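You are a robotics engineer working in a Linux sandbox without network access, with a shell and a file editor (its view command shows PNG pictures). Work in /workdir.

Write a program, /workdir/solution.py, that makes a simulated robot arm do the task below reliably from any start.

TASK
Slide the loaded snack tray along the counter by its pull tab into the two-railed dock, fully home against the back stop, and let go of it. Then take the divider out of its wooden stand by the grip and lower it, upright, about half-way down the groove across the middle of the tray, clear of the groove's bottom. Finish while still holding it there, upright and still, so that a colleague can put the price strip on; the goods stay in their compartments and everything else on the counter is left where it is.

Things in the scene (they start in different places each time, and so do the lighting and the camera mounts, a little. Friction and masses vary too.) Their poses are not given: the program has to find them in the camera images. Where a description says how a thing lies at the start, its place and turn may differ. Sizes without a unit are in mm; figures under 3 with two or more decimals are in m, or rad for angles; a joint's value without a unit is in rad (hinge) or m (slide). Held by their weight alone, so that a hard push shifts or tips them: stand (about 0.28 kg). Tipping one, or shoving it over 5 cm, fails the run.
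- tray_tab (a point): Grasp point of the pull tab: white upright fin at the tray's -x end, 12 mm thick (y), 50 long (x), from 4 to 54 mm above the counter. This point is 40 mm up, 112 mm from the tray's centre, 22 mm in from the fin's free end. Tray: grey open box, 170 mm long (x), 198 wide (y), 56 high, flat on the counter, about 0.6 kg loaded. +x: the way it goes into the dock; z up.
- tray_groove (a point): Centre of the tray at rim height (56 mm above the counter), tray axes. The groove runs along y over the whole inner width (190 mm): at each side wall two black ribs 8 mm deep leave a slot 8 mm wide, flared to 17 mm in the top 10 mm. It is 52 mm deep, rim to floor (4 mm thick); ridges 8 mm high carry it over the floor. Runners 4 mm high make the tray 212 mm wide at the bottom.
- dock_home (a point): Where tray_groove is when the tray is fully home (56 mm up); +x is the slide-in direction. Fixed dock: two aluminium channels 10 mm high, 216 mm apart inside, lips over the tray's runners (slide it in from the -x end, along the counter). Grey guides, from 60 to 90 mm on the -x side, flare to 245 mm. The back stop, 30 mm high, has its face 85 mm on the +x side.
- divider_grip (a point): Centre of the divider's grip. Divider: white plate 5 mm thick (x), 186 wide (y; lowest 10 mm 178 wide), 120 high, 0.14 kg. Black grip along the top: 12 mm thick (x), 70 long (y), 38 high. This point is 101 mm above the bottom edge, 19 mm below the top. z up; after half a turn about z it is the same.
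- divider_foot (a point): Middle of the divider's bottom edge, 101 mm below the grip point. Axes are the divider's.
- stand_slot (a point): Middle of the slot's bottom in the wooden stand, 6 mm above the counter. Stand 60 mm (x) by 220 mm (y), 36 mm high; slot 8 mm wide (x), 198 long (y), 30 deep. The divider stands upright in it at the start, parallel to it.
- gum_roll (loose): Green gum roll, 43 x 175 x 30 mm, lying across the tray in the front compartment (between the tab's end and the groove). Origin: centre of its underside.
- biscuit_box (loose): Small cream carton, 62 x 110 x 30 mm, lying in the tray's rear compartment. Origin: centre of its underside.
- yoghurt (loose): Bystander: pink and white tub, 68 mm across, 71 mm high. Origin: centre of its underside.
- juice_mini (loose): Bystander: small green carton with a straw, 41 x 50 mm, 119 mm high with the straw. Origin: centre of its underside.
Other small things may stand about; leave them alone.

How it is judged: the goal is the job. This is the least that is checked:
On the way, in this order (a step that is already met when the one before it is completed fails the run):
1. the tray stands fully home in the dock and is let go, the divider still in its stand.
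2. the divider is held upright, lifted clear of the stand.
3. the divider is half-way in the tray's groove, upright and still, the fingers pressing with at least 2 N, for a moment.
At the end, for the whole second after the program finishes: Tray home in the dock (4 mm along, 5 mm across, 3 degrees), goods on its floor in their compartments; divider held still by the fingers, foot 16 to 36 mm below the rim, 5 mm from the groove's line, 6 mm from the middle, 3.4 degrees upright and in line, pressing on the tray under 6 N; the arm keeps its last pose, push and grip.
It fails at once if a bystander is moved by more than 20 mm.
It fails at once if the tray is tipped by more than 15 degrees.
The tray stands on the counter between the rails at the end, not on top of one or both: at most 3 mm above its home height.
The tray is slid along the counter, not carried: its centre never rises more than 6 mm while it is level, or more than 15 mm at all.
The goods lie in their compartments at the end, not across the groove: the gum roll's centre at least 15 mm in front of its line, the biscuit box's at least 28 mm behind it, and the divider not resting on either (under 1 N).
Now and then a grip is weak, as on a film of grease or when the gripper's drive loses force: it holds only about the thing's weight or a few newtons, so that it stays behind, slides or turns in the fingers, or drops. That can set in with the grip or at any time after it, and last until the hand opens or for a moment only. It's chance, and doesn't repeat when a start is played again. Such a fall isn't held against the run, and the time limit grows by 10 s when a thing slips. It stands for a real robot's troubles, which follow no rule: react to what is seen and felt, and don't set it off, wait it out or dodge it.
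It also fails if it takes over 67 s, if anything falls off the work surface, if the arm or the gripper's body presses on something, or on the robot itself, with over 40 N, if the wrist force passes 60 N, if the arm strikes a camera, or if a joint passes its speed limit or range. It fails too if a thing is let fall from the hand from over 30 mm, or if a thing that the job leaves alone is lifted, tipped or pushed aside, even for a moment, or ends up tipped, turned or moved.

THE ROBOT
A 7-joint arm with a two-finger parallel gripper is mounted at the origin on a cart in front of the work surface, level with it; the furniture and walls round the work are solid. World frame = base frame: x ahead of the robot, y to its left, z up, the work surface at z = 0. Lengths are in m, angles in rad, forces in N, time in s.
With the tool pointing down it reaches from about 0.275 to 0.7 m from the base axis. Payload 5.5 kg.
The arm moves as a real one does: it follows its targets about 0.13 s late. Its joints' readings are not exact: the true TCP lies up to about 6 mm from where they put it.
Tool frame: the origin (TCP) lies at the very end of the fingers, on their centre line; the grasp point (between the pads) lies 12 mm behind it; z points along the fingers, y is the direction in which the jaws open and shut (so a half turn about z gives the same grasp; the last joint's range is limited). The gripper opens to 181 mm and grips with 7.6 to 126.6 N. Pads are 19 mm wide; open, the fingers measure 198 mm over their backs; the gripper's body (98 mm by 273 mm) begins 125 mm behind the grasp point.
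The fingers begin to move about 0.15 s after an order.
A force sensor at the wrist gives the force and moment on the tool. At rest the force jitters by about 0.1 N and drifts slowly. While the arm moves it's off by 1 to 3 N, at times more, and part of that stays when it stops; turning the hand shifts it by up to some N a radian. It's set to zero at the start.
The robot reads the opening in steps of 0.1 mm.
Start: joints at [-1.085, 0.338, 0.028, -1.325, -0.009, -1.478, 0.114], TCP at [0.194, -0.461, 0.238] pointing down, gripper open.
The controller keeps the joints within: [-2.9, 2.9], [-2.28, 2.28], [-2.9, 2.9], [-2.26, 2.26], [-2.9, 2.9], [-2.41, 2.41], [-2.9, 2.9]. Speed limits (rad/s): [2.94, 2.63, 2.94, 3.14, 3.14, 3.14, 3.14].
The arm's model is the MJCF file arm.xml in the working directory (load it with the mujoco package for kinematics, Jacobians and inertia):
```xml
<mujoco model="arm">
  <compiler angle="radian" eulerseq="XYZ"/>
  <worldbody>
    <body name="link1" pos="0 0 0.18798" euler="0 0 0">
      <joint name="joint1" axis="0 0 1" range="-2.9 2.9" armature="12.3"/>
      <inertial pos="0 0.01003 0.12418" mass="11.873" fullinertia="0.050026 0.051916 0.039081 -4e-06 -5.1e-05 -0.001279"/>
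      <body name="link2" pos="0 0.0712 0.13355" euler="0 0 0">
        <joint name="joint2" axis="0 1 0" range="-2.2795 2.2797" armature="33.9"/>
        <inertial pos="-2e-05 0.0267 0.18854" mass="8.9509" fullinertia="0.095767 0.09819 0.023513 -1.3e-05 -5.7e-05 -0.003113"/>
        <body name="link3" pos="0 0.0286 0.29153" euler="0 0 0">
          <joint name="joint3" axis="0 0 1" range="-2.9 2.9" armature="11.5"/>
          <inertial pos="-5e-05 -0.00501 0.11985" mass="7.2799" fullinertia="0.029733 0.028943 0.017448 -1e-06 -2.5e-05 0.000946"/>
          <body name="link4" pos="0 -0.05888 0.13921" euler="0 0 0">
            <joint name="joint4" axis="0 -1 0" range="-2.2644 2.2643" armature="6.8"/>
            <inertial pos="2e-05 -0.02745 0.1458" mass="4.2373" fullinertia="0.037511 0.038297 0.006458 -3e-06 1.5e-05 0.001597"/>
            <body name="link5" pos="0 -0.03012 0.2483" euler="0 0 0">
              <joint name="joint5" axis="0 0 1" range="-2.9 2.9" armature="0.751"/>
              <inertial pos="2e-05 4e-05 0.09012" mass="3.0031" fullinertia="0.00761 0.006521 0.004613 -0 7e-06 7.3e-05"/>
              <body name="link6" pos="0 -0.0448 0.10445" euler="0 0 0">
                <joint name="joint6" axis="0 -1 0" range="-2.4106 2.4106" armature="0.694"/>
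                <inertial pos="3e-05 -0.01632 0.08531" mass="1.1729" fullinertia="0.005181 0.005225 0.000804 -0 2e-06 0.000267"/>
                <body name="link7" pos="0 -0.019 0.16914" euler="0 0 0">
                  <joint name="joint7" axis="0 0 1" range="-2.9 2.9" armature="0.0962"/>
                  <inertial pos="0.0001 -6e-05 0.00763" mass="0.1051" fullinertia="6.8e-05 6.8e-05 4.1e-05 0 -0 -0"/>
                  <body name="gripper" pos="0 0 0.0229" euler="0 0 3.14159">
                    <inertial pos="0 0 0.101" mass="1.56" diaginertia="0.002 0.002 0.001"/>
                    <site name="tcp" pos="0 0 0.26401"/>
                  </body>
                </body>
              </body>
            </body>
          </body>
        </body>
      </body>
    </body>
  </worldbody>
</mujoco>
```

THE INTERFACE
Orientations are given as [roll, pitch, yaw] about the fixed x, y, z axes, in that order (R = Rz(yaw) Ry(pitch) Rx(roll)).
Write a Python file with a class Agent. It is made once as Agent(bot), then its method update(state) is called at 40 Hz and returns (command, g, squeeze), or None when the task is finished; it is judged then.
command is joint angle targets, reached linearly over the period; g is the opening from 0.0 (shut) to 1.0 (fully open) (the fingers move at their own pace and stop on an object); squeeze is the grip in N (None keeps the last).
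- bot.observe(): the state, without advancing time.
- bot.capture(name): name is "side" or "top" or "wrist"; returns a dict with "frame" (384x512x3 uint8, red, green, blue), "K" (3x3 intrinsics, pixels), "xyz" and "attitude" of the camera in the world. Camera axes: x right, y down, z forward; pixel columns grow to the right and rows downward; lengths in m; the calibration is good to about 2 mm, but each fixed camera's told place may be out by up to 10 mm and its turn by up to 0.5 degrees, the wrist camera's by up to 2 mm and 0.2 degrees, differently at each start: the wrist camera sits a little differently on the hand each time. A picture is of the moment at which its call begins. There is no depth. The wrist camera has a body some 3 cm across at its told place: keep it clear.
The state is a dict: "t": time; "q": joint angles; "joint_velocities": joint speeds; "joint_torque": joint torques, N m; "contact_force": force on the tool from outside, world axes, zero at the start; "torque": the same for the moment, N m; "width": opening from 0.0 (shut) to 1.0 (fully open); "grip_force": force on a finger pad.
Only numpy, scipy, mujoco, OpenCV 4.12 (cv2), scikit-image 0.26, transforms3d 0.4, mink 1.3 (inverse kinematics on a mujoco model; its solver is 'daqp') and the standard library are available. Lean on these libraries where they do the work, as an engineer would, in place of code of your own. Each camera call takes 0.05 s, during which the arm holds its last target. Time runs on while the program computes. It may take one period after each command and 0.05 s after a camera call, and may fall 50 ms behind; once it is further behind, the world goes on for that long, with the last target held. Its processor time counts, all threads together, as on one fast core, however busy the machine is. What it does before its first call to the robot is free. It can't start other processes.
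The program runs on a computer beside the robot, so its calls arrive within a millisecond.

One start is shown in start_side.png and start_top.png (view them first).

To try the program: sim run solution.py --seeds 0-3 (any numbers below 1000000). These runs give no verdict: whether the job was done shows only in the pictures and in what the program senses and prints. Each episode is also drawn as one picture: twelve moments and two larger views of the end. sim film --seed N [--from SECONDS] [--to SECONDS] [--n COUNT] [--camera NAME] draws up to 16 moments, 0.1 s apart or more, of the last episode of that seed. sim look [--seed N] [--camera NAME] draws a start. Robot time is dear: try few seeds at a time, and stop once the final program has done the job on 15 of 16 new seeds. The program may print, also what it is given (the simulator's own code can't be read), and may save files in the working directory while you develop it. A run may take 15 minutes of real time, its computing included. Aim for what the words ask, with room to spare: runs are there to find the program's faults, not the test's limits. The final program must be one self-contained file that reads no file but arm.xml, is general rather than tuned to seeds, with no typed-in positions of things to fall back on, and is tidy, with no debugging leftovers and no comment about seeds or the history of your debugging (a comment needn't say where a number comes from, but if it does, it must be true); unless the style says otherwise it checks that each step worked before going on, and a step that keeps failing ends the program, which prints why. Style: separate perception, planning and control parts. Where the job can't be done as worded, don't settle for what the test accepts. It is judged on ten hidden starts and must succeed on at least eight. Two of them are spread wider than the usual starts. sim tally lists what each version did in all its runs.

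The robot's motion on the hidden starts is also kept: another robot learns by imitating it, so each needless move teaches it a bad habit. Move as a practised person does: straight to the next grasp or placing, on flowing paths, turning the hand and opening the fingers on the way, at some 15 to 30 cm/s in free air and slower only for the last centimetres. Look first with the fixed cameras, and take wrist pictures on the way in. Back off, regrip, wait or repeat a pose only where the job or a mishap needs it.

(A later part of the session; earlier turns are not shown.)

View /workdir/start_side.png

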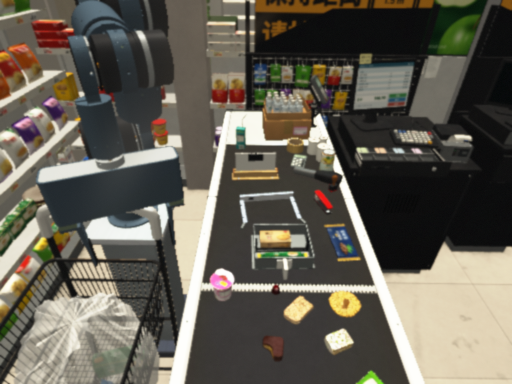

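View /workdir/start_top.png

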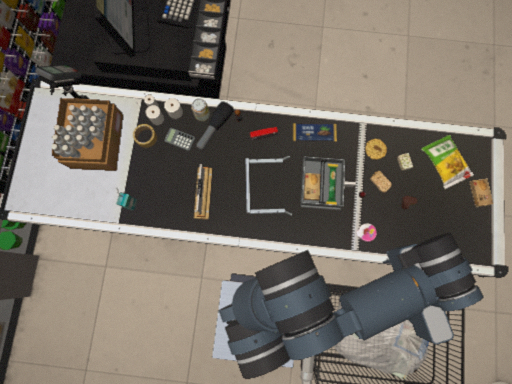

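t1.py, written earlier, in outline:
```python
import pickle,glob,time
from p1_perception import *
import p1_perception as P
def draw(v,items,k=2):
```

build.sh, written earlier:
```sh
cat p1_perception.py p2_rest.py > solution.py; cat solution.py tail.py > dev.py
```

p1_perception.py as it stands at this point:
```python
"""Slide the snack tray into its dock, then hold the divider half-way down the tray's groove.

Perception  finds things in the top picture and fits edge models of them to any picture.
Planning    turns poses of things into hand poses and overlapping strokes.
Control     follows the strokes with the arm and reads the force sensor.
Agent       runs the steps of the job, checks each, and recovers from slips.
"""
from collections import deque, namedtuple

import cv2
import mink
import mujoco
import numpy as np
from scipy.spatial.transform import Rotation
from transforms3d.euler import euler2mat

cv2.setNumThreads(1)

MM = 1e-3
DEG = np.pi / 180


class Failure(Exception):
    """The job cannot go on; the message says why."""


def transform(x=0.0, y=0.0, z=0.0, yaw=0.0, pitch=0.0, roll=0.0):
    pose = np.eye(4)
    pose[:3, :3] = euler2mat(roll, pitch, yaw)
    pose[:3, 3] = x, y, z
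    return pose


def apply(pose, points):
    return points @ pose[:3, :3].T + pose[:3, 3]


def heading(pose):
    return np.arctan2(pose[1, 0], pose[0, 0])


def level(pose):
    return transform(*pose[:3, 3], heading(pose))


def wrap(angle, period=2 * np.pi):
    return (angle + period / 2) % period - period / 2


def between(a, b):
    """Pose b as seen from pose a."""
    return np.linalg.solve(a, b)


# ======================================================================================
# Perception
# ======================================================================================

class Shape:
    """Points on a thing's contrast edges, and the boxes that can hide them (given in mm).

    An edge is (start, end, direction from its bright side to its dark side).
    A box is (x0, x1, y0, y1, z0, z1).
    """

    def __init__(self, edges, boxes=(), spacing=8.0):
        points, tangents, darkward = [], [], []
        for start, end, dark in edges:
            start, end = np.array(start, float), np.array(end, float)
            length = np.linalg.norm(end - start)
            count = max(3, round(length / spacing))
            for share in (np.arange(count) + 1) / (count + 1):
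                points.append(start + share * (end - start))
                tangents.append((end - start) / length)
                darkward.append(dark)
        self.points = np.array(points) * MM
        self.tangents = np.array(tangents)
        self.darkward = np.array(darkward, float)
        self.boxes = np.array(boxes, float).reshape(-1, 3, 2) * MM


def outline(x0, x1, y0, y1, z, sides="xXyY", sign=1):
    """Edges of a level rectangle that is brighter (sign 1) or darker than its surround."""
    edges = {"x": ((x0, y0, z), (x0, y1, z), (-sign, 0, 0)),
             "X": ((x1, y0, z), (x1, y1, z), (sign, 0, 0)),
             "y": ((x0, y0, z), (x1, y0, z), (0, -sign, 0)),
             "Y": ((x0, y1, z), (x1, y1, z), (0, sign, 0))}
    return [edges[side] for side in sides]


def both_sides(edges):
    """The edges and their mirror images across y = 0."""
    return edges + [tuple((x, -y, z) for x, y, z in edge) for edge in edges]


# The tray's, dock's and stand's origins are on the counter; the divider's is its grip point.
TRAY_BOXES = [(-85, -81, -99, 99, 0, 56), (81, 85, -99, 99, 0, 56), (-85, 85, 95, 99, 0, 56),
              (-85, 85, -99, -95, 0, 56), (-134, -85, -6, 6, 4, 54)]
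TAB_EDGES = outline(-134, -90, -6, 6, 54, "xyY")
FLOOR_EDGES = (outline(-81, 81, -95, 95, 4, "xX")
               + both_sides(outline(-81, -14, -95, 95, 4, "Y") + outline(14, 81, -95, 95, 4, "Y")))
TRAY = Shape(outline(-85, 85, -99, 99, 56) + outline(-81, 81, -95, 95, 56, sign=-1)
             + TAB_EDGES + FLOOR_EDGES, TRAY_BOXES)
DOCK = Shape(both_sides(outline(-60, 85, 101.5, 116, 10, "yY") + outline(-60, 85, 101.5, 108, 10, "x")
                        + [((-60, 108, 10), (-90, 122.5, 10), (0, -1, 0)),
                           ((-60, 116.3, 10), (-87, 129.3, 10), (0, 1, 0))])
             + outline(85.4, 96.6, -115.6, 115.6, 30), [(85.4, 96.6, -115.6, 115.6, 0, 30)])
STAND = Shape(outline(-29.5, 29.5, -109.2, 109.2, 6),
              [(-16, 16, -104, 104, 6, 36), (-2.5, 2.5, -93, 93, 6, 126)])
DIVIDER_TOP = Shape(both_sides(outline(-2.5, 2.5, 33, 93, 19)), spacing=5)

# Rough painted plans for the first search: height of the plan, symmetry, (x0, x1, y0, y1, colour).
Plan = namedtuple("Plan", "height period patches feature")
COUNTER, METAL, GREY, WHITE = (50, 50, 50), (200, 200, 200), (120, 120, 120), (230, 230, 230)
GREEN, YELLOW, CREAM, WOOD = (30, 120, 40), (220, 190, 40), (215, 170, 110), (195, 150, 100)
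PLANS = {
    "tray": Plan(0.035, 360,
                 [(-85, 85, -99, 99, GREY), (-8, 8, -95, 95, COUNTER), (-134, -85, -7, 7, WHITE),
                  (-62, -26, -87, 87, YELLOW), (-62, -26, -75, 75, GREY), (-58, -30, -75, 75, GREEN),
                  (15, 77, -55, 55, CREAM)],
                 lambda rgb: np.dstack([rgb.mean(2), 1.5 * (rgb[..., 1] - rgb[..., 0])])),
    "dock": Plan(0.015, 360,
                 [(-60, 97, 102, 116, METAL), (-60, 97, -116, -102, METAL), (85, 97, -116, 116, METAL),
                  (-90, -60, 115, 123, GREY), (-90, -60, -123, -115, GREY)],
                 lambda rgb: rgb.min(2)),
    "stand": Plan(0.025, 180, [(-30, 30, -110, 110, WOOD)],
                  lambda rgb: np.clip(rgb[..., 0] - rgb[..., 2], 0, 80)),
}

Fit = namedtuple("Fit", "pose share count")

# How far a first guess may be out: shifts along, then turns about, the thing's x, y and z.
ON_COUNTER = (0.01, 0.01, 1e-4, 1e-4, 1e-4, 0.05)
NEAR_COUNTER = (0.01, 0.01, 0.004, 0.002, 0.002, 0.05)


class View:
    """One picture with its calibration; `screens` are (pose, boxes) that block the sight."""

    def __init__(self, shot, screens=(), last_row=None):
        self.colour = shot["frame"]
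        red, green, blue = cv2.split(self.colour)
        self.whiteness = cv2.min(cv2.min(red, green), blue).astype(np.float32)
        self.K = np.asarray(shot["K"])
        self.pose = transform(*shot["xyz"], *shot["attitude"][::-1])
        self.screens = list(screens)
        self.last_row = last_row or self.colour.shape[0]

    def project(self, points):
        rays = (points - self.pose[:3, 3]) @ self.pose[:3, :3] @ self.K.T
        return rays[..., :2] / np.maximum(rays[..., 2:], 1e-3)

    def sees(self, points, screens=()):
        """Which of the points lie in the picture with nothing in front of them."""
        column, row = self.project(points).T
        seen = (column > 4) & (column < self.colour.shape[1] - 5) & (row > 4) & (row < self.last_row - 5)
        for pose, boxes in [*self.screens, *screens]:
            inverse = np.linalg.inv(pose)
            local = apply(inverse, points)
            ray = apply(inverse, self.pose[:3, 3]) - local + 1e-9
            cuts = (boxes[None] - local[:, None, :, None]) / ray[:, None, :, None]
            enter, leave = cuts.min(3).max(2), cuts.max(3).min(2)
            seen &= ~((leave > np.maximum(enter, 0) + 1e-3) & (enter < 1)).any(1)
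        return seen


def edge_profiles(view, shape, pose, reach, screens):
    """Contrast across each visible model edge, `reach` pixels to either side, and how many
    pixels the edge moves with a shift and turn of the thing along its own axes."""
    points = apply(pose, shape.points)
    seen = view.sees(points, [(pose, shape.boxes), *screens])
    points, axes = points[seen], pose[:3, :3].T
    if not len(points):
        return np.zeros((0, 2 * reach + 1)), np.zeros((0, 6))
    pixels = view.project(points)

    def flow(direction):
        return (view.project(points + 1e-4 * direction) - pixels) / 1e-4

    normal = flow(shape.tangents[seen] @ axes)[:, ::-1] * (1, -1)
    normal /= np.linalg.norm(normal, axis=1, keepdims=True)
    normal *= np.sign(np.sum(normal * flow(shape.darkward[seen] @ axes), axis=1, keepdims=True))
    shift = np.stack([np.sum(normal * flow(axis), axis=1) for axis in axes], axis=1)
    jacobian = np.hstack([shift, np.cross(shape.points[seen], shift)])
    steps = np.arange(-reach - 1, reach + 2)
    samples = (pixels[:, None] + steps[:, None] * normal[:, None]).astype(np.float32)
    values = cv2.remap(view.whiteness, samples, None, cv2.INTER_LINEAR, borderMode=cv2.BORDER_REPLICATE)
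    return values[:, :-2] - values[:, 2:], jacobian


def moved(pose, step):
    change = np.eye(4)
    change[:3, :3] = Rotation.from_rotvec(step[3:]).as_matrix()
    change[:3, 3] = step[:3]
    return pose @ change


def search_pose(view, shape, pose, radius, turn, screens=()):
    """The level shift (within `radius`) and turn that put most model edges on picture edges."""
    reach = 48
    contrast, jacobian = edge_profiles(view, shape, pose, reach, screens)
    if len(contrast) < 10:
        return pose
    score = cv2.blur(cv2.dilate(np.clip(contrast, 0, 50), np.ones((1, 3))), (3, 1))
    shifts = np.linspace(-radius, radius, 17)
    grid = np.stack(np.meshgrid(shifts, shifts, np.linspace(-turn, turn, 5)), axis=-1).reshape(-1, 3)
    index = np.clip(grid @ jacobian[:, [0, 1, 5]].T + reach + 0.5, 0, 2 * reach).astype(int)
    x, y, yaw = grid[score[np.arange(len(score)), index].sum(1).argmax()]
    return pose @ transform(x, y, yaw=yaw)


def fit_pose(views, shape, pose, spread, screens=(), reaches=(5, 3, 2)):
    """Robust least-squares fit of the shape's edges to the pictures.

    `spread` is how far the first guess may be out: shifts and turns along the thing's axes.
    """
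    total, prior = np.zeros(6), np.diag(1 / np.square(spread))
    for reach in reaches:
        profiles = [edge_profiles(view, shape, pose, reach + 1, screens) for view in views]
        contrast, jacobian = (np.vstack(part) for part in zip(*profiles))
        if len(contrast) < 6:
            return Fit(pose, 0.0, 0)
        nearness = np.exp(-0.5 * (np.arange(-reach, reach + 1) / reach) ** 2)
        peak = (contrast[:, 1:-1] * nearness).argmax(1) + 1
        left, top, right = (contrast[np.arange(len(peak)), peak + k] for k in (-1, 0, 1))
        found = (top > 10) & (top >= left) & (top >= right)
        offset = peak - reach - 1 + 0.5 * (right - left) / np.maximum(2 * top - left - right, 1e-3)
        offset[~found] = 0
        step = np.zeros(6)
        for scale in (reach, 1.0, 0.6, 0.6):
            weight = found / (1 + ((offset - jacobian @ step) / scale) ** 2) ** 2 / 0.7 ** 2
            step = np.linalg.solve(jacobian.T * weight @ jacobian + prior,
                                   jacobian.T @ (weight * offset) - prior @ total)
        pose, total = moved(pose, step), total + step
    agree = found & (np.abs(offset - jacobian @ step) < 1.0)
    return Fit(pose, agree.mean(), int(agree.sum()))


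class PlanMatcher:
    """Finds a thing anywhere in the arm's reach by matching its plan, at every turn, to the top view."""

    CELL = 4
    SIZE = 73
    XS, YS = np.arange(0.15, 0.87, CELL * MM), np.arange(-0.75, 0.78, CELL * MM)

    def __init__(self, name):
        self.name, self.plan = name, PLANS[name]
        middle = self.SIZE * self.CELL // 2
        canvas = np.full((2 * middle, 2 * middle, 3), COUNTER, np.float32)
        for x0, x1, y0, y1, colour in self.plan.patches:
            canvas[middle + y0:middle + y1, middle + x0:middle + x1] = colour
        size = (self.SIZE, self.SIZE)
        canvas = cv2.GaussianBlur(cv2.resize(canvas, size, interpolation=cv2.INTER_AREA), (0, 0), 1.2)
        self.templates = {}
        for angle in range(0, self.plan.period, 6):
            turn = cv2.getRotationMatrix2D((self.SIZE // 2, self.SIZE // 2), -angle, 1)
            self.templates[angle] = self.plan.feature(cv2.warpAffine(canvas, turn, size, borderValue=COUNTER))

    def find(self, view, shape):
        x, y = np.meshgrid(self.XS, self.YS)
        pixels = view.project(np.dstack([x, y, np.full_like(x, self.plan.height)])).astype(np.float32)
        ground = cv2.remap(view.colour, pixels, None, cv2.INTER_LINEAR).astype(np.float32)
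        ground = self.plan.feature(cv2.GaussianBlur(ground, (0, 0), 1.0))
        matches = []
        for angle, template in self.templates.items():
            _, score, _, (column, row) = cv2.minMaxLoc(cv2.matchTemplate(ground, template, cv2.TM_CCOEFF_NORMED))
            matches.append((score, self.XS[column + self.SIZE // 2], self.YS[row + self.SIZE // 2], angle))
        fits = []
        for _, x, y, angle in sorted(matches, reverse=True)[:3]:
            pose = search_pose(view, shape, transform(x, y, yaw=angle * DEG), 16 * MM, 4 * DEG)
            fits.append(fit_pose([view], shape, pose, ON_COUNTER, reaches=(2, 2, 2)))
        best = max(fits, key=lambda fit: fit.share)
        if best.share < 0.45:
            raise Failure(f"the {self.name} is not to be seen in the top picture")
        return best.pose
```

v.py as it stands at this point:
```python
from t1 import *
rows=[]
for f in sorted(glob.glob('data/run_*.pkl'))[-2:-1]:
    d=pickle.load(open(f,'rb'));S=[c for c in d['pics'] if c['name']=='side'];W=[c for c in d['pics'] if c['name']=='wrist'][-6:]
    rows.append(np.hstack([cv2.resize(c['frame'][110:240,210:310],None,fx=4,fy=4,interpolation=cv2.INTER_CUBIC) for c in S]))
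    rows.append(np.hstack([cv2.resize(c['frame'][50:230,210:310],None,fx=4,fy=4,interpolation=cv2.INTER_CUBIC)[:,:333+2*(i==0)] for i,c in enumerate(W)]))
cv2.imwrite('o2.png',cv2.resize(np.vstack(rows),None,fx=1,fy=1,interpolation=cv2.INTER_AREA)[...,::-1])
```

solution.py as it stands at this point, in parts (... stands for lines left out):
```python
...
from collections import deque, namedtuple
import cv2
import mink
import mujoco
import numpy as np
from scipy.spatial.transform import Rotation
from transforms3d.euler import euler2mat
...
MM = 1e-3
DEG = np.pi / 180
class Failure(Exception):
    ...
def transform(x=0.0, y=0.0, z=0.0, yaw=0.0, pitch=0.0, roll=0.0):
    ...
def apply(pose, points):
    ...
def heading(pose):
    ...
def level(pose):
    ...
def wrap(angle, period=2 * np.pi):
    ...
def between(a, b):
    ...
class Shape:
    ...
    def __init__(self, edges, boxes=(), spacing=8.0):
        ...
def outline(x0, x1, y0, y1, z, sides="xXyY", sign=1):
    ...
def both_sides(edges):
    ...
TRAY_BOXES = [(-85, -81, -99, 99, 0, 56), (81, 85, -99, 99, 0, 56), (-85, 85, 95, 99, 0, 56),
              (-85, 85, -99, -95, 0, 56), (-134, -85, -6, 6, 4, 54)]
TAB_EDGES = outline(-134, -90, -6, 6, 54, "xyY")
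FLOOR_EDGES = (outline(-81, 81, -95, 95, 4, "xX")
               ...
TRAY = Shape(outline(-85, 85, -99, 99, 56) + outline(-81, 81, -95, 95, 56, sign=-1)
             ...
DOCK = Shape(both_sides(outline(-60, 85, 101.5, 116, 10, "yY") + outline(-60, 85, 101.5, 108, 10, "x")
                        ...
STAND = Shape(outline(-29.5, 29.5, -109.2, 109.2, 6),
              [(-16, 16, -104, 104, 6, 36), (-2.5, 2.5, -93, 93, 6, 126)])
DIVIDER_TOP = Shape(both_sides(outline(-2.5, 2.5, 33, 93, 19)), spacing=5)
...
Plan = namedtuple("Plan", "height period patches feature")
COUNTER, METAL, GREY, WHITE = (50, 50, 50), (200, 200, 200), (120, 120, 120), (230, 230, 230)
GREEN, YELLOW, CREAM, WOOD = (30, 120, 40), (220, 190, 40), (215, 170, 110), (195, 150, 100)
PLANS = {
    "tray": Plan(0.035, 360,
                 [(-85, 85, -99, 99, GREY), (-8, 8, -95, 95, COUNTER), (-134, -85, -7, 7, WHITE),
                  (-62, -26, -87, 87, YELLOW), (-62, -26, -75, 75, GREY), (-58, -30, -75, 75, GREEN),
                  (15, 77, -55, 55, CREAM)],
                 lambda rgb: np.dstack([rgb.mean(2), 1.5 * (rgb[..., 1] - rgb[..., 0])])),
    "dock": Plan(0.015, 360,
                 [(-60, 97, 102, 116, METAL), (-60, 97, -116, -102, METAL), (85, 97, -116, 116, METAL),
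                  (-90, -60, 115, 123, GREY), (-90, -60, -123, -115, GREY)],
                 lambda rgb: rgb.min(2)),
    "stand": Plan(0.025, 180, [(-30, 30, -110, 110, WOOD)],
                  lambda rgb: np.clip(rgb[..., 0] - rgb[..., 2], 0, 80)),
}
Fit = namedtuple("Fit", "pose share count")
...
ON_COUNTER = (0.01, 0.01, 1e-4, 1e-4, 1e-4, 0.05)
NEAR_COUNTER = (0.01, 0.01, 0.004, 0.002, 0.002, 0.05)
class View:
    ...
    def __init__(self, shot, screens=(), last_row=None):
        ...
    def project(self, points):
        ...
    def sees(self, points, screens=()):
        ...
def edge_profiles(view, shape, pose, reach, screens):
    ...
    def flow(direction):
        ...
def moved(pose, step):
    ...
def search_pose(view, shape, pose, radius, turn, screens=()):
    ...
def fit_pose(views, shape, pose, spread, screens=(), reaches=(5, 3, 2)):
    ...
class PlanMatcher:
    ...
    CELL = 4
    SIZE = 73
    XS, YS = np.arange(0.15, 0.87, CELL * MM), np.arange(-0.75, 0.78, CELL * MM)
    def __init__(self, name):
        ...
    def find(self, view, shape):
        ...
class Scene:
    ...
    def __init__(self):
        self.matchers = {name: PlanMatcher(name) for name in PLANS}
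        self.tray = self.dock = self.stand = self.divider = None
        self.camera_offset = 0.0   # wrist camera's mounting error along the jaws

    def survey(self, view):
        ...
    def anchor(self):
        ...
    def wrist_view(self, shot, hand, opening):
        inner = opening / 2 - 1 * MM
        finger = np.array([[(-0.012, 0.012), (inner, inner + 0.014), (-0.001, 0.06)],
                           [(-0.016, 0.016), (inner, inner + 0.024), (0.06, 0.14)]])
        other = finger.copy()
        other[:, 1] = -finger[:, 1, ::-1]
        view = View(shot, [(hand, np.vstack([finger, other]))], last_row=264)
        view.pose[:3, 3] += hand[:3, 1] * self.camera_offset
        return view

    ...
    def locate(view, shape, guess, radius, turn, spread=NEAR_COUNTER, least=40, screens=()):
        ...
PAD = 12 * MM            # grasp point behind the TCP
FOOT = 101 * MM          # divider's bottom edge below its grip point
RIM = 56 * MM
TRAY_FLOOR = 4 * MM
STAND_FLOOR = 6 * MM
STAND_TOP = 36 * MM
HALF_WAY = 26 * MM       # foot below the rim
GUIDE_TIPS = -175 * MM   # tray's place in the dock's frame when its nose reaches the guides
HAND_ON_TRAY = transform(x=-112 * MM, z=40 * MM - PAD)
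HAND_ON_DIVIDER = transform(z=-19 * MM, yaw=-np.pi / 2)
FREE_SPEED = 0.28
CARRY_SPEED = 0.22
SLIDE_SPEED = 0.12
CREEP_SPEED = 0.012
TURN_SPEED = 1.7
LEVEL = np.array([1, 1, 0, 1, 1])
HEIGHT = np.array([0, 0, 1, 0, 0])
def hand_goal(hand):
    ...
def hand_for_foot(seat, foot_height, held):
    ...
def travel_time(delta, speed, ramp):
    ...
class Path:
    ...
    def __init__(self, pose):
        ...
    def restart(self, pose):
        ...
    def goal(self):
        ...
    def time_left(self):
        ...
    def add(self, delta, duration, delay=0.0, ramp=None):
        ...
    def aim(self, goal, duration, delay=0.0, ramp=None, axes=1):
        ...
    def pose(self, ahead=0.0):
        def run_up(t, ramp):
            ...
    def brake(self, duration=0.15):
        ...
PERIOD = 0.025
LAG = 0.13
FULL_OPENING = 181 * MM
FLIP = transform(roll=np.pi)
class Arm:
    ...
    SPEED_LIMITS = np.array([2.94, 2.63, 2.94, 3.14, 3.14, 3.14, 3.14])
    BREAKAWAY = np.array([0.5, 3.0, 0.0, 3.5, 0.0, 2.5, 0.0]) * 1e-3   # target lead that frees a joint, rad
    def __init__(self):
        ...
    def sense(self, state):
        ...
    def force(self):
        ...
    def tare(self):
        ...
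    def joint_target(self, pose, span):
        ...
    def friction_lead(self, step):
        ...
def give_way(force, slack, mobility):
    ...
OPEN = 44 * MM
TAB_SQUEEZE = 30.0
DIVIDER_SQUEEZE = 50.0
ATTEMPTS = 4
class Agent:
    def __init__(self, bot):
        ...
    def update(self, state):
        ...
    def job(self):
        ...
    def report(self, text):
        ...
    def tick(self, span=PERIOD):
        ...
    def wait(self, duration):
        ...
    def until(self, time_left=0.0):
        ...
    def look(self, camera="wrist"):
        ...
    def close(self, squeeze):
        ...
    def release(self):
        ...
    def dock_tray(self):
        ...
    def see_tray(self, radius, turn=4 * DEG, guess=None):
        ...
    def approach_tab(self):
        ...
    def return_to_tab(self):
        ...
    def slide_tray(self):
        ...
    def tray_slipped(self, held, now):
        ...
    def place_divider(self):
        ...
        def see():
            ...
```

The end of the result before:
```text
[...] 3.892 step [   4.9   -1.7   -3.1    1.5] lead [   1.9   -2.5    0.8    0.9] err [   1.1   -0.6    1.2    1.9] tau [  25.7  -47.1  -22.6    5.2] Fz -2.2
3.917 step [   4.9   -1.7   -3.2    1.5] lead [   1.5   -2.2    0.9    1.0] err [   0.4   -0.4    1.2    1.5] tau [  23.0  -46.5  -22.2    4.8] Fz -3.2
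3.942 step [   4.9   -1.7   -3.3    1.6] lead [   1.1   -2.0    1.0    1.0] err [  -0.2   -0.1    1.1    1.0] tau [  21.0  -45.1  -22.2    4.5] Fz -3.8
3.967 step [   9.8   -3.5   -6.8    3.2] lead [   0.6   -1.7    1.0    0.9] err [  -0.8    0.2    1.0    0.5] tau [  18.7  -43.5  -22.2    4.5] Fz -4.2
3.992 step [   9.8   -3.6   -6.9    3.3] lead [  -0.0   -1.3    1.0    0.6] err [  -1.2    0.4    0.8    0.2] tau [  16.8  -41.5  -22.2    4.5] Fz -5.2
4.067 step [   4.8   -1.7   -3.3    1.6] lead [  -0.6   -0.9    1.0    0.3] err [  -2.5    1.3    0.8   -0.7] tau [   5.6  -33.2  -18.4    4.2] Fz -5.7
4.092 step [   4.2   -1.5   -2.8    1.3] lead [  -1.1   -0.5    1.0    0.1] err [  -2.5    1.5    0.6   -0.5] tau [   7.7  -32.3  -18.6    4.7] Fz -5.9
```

```bash
cd /workdir; python - <<'E'
s=open('p1_perception.py').read()
a=s.index('def search_pose');b=s.index('def fit_pose')
s=s[:a]+'''def search_pose(view, shape, pose, extent, screens=()):
    """The pose that puts most model edges on picture edges, tried on a grid of 2 mm and 1 degree.

    `extent` is how far to look: shifts along, then turns about, the thing's axes.
    """
    reach = 64
    contrast, jacobian = edge_profiles(view, shape, pose, reach, screens)
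    if len(contrast) < 10:
        return pose
    stride = 1 + len(contrast) // 100
    score = cv2.blur(cv2.dilate(np.clip(contrast[::stride], 0, 50), np.ones((1, 3))), (3, 1))
    spans = [np.linspace(-far, far, 2 * round(far / step) + 1) for far, step in zip(extent, 3 * [2 * MM] + 3 * [DEG])]
    grid = np.stack(np.meshgrid(*spans), axis=-1).reshape(-1, 6)
    index = np.clip(grid @ jacobian[::stride].T + reach + 0.5, 0, 2 * reach).astype(int)
    votes = score[np.arange(len(score)), index].sum(1)
    return moved(pose, grid[np.argmax(votes - np.linalg.norm(grid, axis=1))])


def on_level(radius, turn):
    """Search extent for a thing that stands on the counter."""
    return radius, radius, 0, 0, 0, turn


'''+s[b:]
s=s.replace("search_pose(view, shape, transform(x, y, yaw=angle * DEG), 16 * MM, 4 * DEG)","search_pose(view, shape, transform(x, y, yaw=angle * DEG), on_level(16 * MM, 4 * DEG))")
s=s.replace('''DIVIDER_TOP = Shape(both_sides(outline(-2.5, 2.5, 33, 93, 19)), spacing=5)
''','''DIVIDER_BOXES = [(-2.5, 2.5, -93, 93, -101, 19), (-6, 6, -33, 33, -19, 19)]
DIVIDER_TOP = Shape(both_sides(outline(-2.5, 2.5, 33, 93, 19) + outline(2.8, 5.6, 0, 35, -17, "Y", -1)
                               + outline(-5.6, -2.8, 0, 35, -17, "Y", -1)), DIVIDER_BOXES, spacing=5)
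DIVIDER_FACE = Shape(both_sides([((0, 0, 19), (0, 93, 19), (0, 0, 1))] * 0 + [((0, 38, 19), (0, 93, 19), (0, 0, 1)),
                                 ((0, 93, 19), (0, 93, -91), (0, 1, 0)),
                                 ((-6, 35, 19), (-6, 35, -19), (0, -1, 0)),
                                 ((-6, 12, -19), (-6, 35, -19), (0, 0, 1))]), spacing=5)
'''.replace("[((0, 0, 19), (0, 93, 19), (0, 0, 1))] * 0 + ",""))
s=s.replace('''NEAR_COUNTER = (0.01, 0.01, 0.004, 0.002, 0.002, 0.05)
''','''NEAR_COUNTER = (0.01, 0.01, 0.004, 0.002, 0.002, 0.05)
IN_SLOT = (0.006, 0.006, 0.001, 0.003, 0.001, 0.02)
JUST_GRIPPED = (0.003, 0.003, 0.001, 0.002, 0.001, 0.005)
SAGGING = (0.001, 0.002, 0.02, 0.002, 0.001, 0.002)
SEEN_FROM_SIDE = (0.001, 0.02, 0.02, 0.1, 0.001, 0.001)
''')
open('p1_perception.py','w').write(s)
E
sh build.sh; cat > t4.py <<'E'
import pickle,glob
from solution import *
from t1 import draw
np.set_printoptions(precision=1,suppress=True,linewidth=200)
arm=Arm();sc=Scene();ims=[]
for f in sys.argv[1:] if False else [sorted(glob.glob('data/run_*.pkl'))[i] for i in (0,1)]:
    d=pickle.load(open(f,'rb'));held=None;sc.camera_offset=d['scene']['camera_offset']
    for c in d['pics']:
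        arm.sense(c['state']);hand=arm.hand
        if arm.time<9.5 or arm.opening>.02: continue
        if c['name']=='wrist':
            v=sc.wrist_view(c,hand,arm.opening)
            if held is None:
                fit=fit_pose([v],DIVIDER_TOP,hand@transform(z=.015 if len(ims)==0 else .019,yaw=np.pi/2),JUST_GRIPPED);held=between(hand,fit.pose);z0=hand[2,3];print('base',held[:3,3]*1e3)
            p=search_pose(v,DIVIDER_TOP,hand@held@transform(z=-.016),(0,0,.02,0,0,0))
            fit=fit_pose([v],DIVIDER_TOP,p,SAGGING,reaches=(2,2))
            print('%.2f lift %.1f'%(arm.time,(hand[2,3]-z0)*1e3),between(hand@held,p)[:3,3]*1e3,between(hand@held,fit.pose)[:3,3]*1e3,'%.2f'%fit.share,fit.count)
            ims.append(draw(v,[(DIVIDER_TOP,fit.pose)],5)[300:1050,1220:1390])
        else:
            v=View(c);p=search_pose(v,DIVIDER_FACE,hand@held,(0,.024,.024,8*DEG,0,0));fit=fit_pose([v],DIVIDER_FACE,p,SEEN_FROM_SIDE,reaches=(2,2,2))
            print('   side',between(hand@held,fit.pose)[:3,3]*1e3,'tilt %.2f'%(fit.pose[2,1]/DEG),'%.2f'%fit.share,fit.count)
cv2.imwrite('o.png',np.hstack(ims)[...,::-1])
E
python t4.py
```

View /workdir/o.png

```text
base [-0.6 -0.2 15.4]
9.73 lift 0.0 [-0.  0.  2.] [0.  0.  1.3] 0.94 33
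10.18 lift 7.5 [ -0.   0. -10.] [-0.  -0.2 -6.2] 0.94 33
10.68 lift 66.8 [ -0.   0. -34.] [ -0.8  -0.5 -35. ] 0.43 15
11.28 lift 73.2 [0. 0. 2.] [-0.1  0.   0.2] 0.20 7
11.73 lift 73.5 [0. 0. 4.] [-0.7 -0.  -0.9] 0.29 10
   side [ -0.  -16.6   1.3] tilt 0.04 0.38 35
13.33 lift 24.4 [ -0.  -0. -36.] [  1.8   1.6 -19.8] 0.75 27
   side [  0.   15.8 -24.2] tilt 2.30 0.38 35
base [ 0.4 -0.1 19.5]
10.47 lift 0.0 [ 0. -0.  4.] [ 0.  -0.   0.9] 0.94 33
   side [-0.1  7.7 14.6] tilt 2.87 0.64 59
11.02 lift 9.3 [-0. -0.  2.] [-0.   0.   0.7] 1.00 35
   side [-0.   8.4 14. ] tilt -0.90 0.48 44
11.52 lift 67.8 [-0. -0.  2.] [-0.   0.   0.6] 0.91 32
   side [ 0.   9.  12.6] tilt -0.54 0.51 47
13.02 lift 74.1 [-0. -0.  0.] [-0.1  0.1 -0.2] 0.91 32
13.47 lift 72.6 [-0.  0.  2.] [-0.2  0.1 -0.4] 0.94 33
   side [-0.2  5.  15.7] tilt -0.25 0.85 78
15.07 lift 23.4 [-0.  0.  2.] [-0.1  0.1 -0.9] 0.91 32
   side [-0.1  4.5 15.8] tilt -0.51 0.72 66
```

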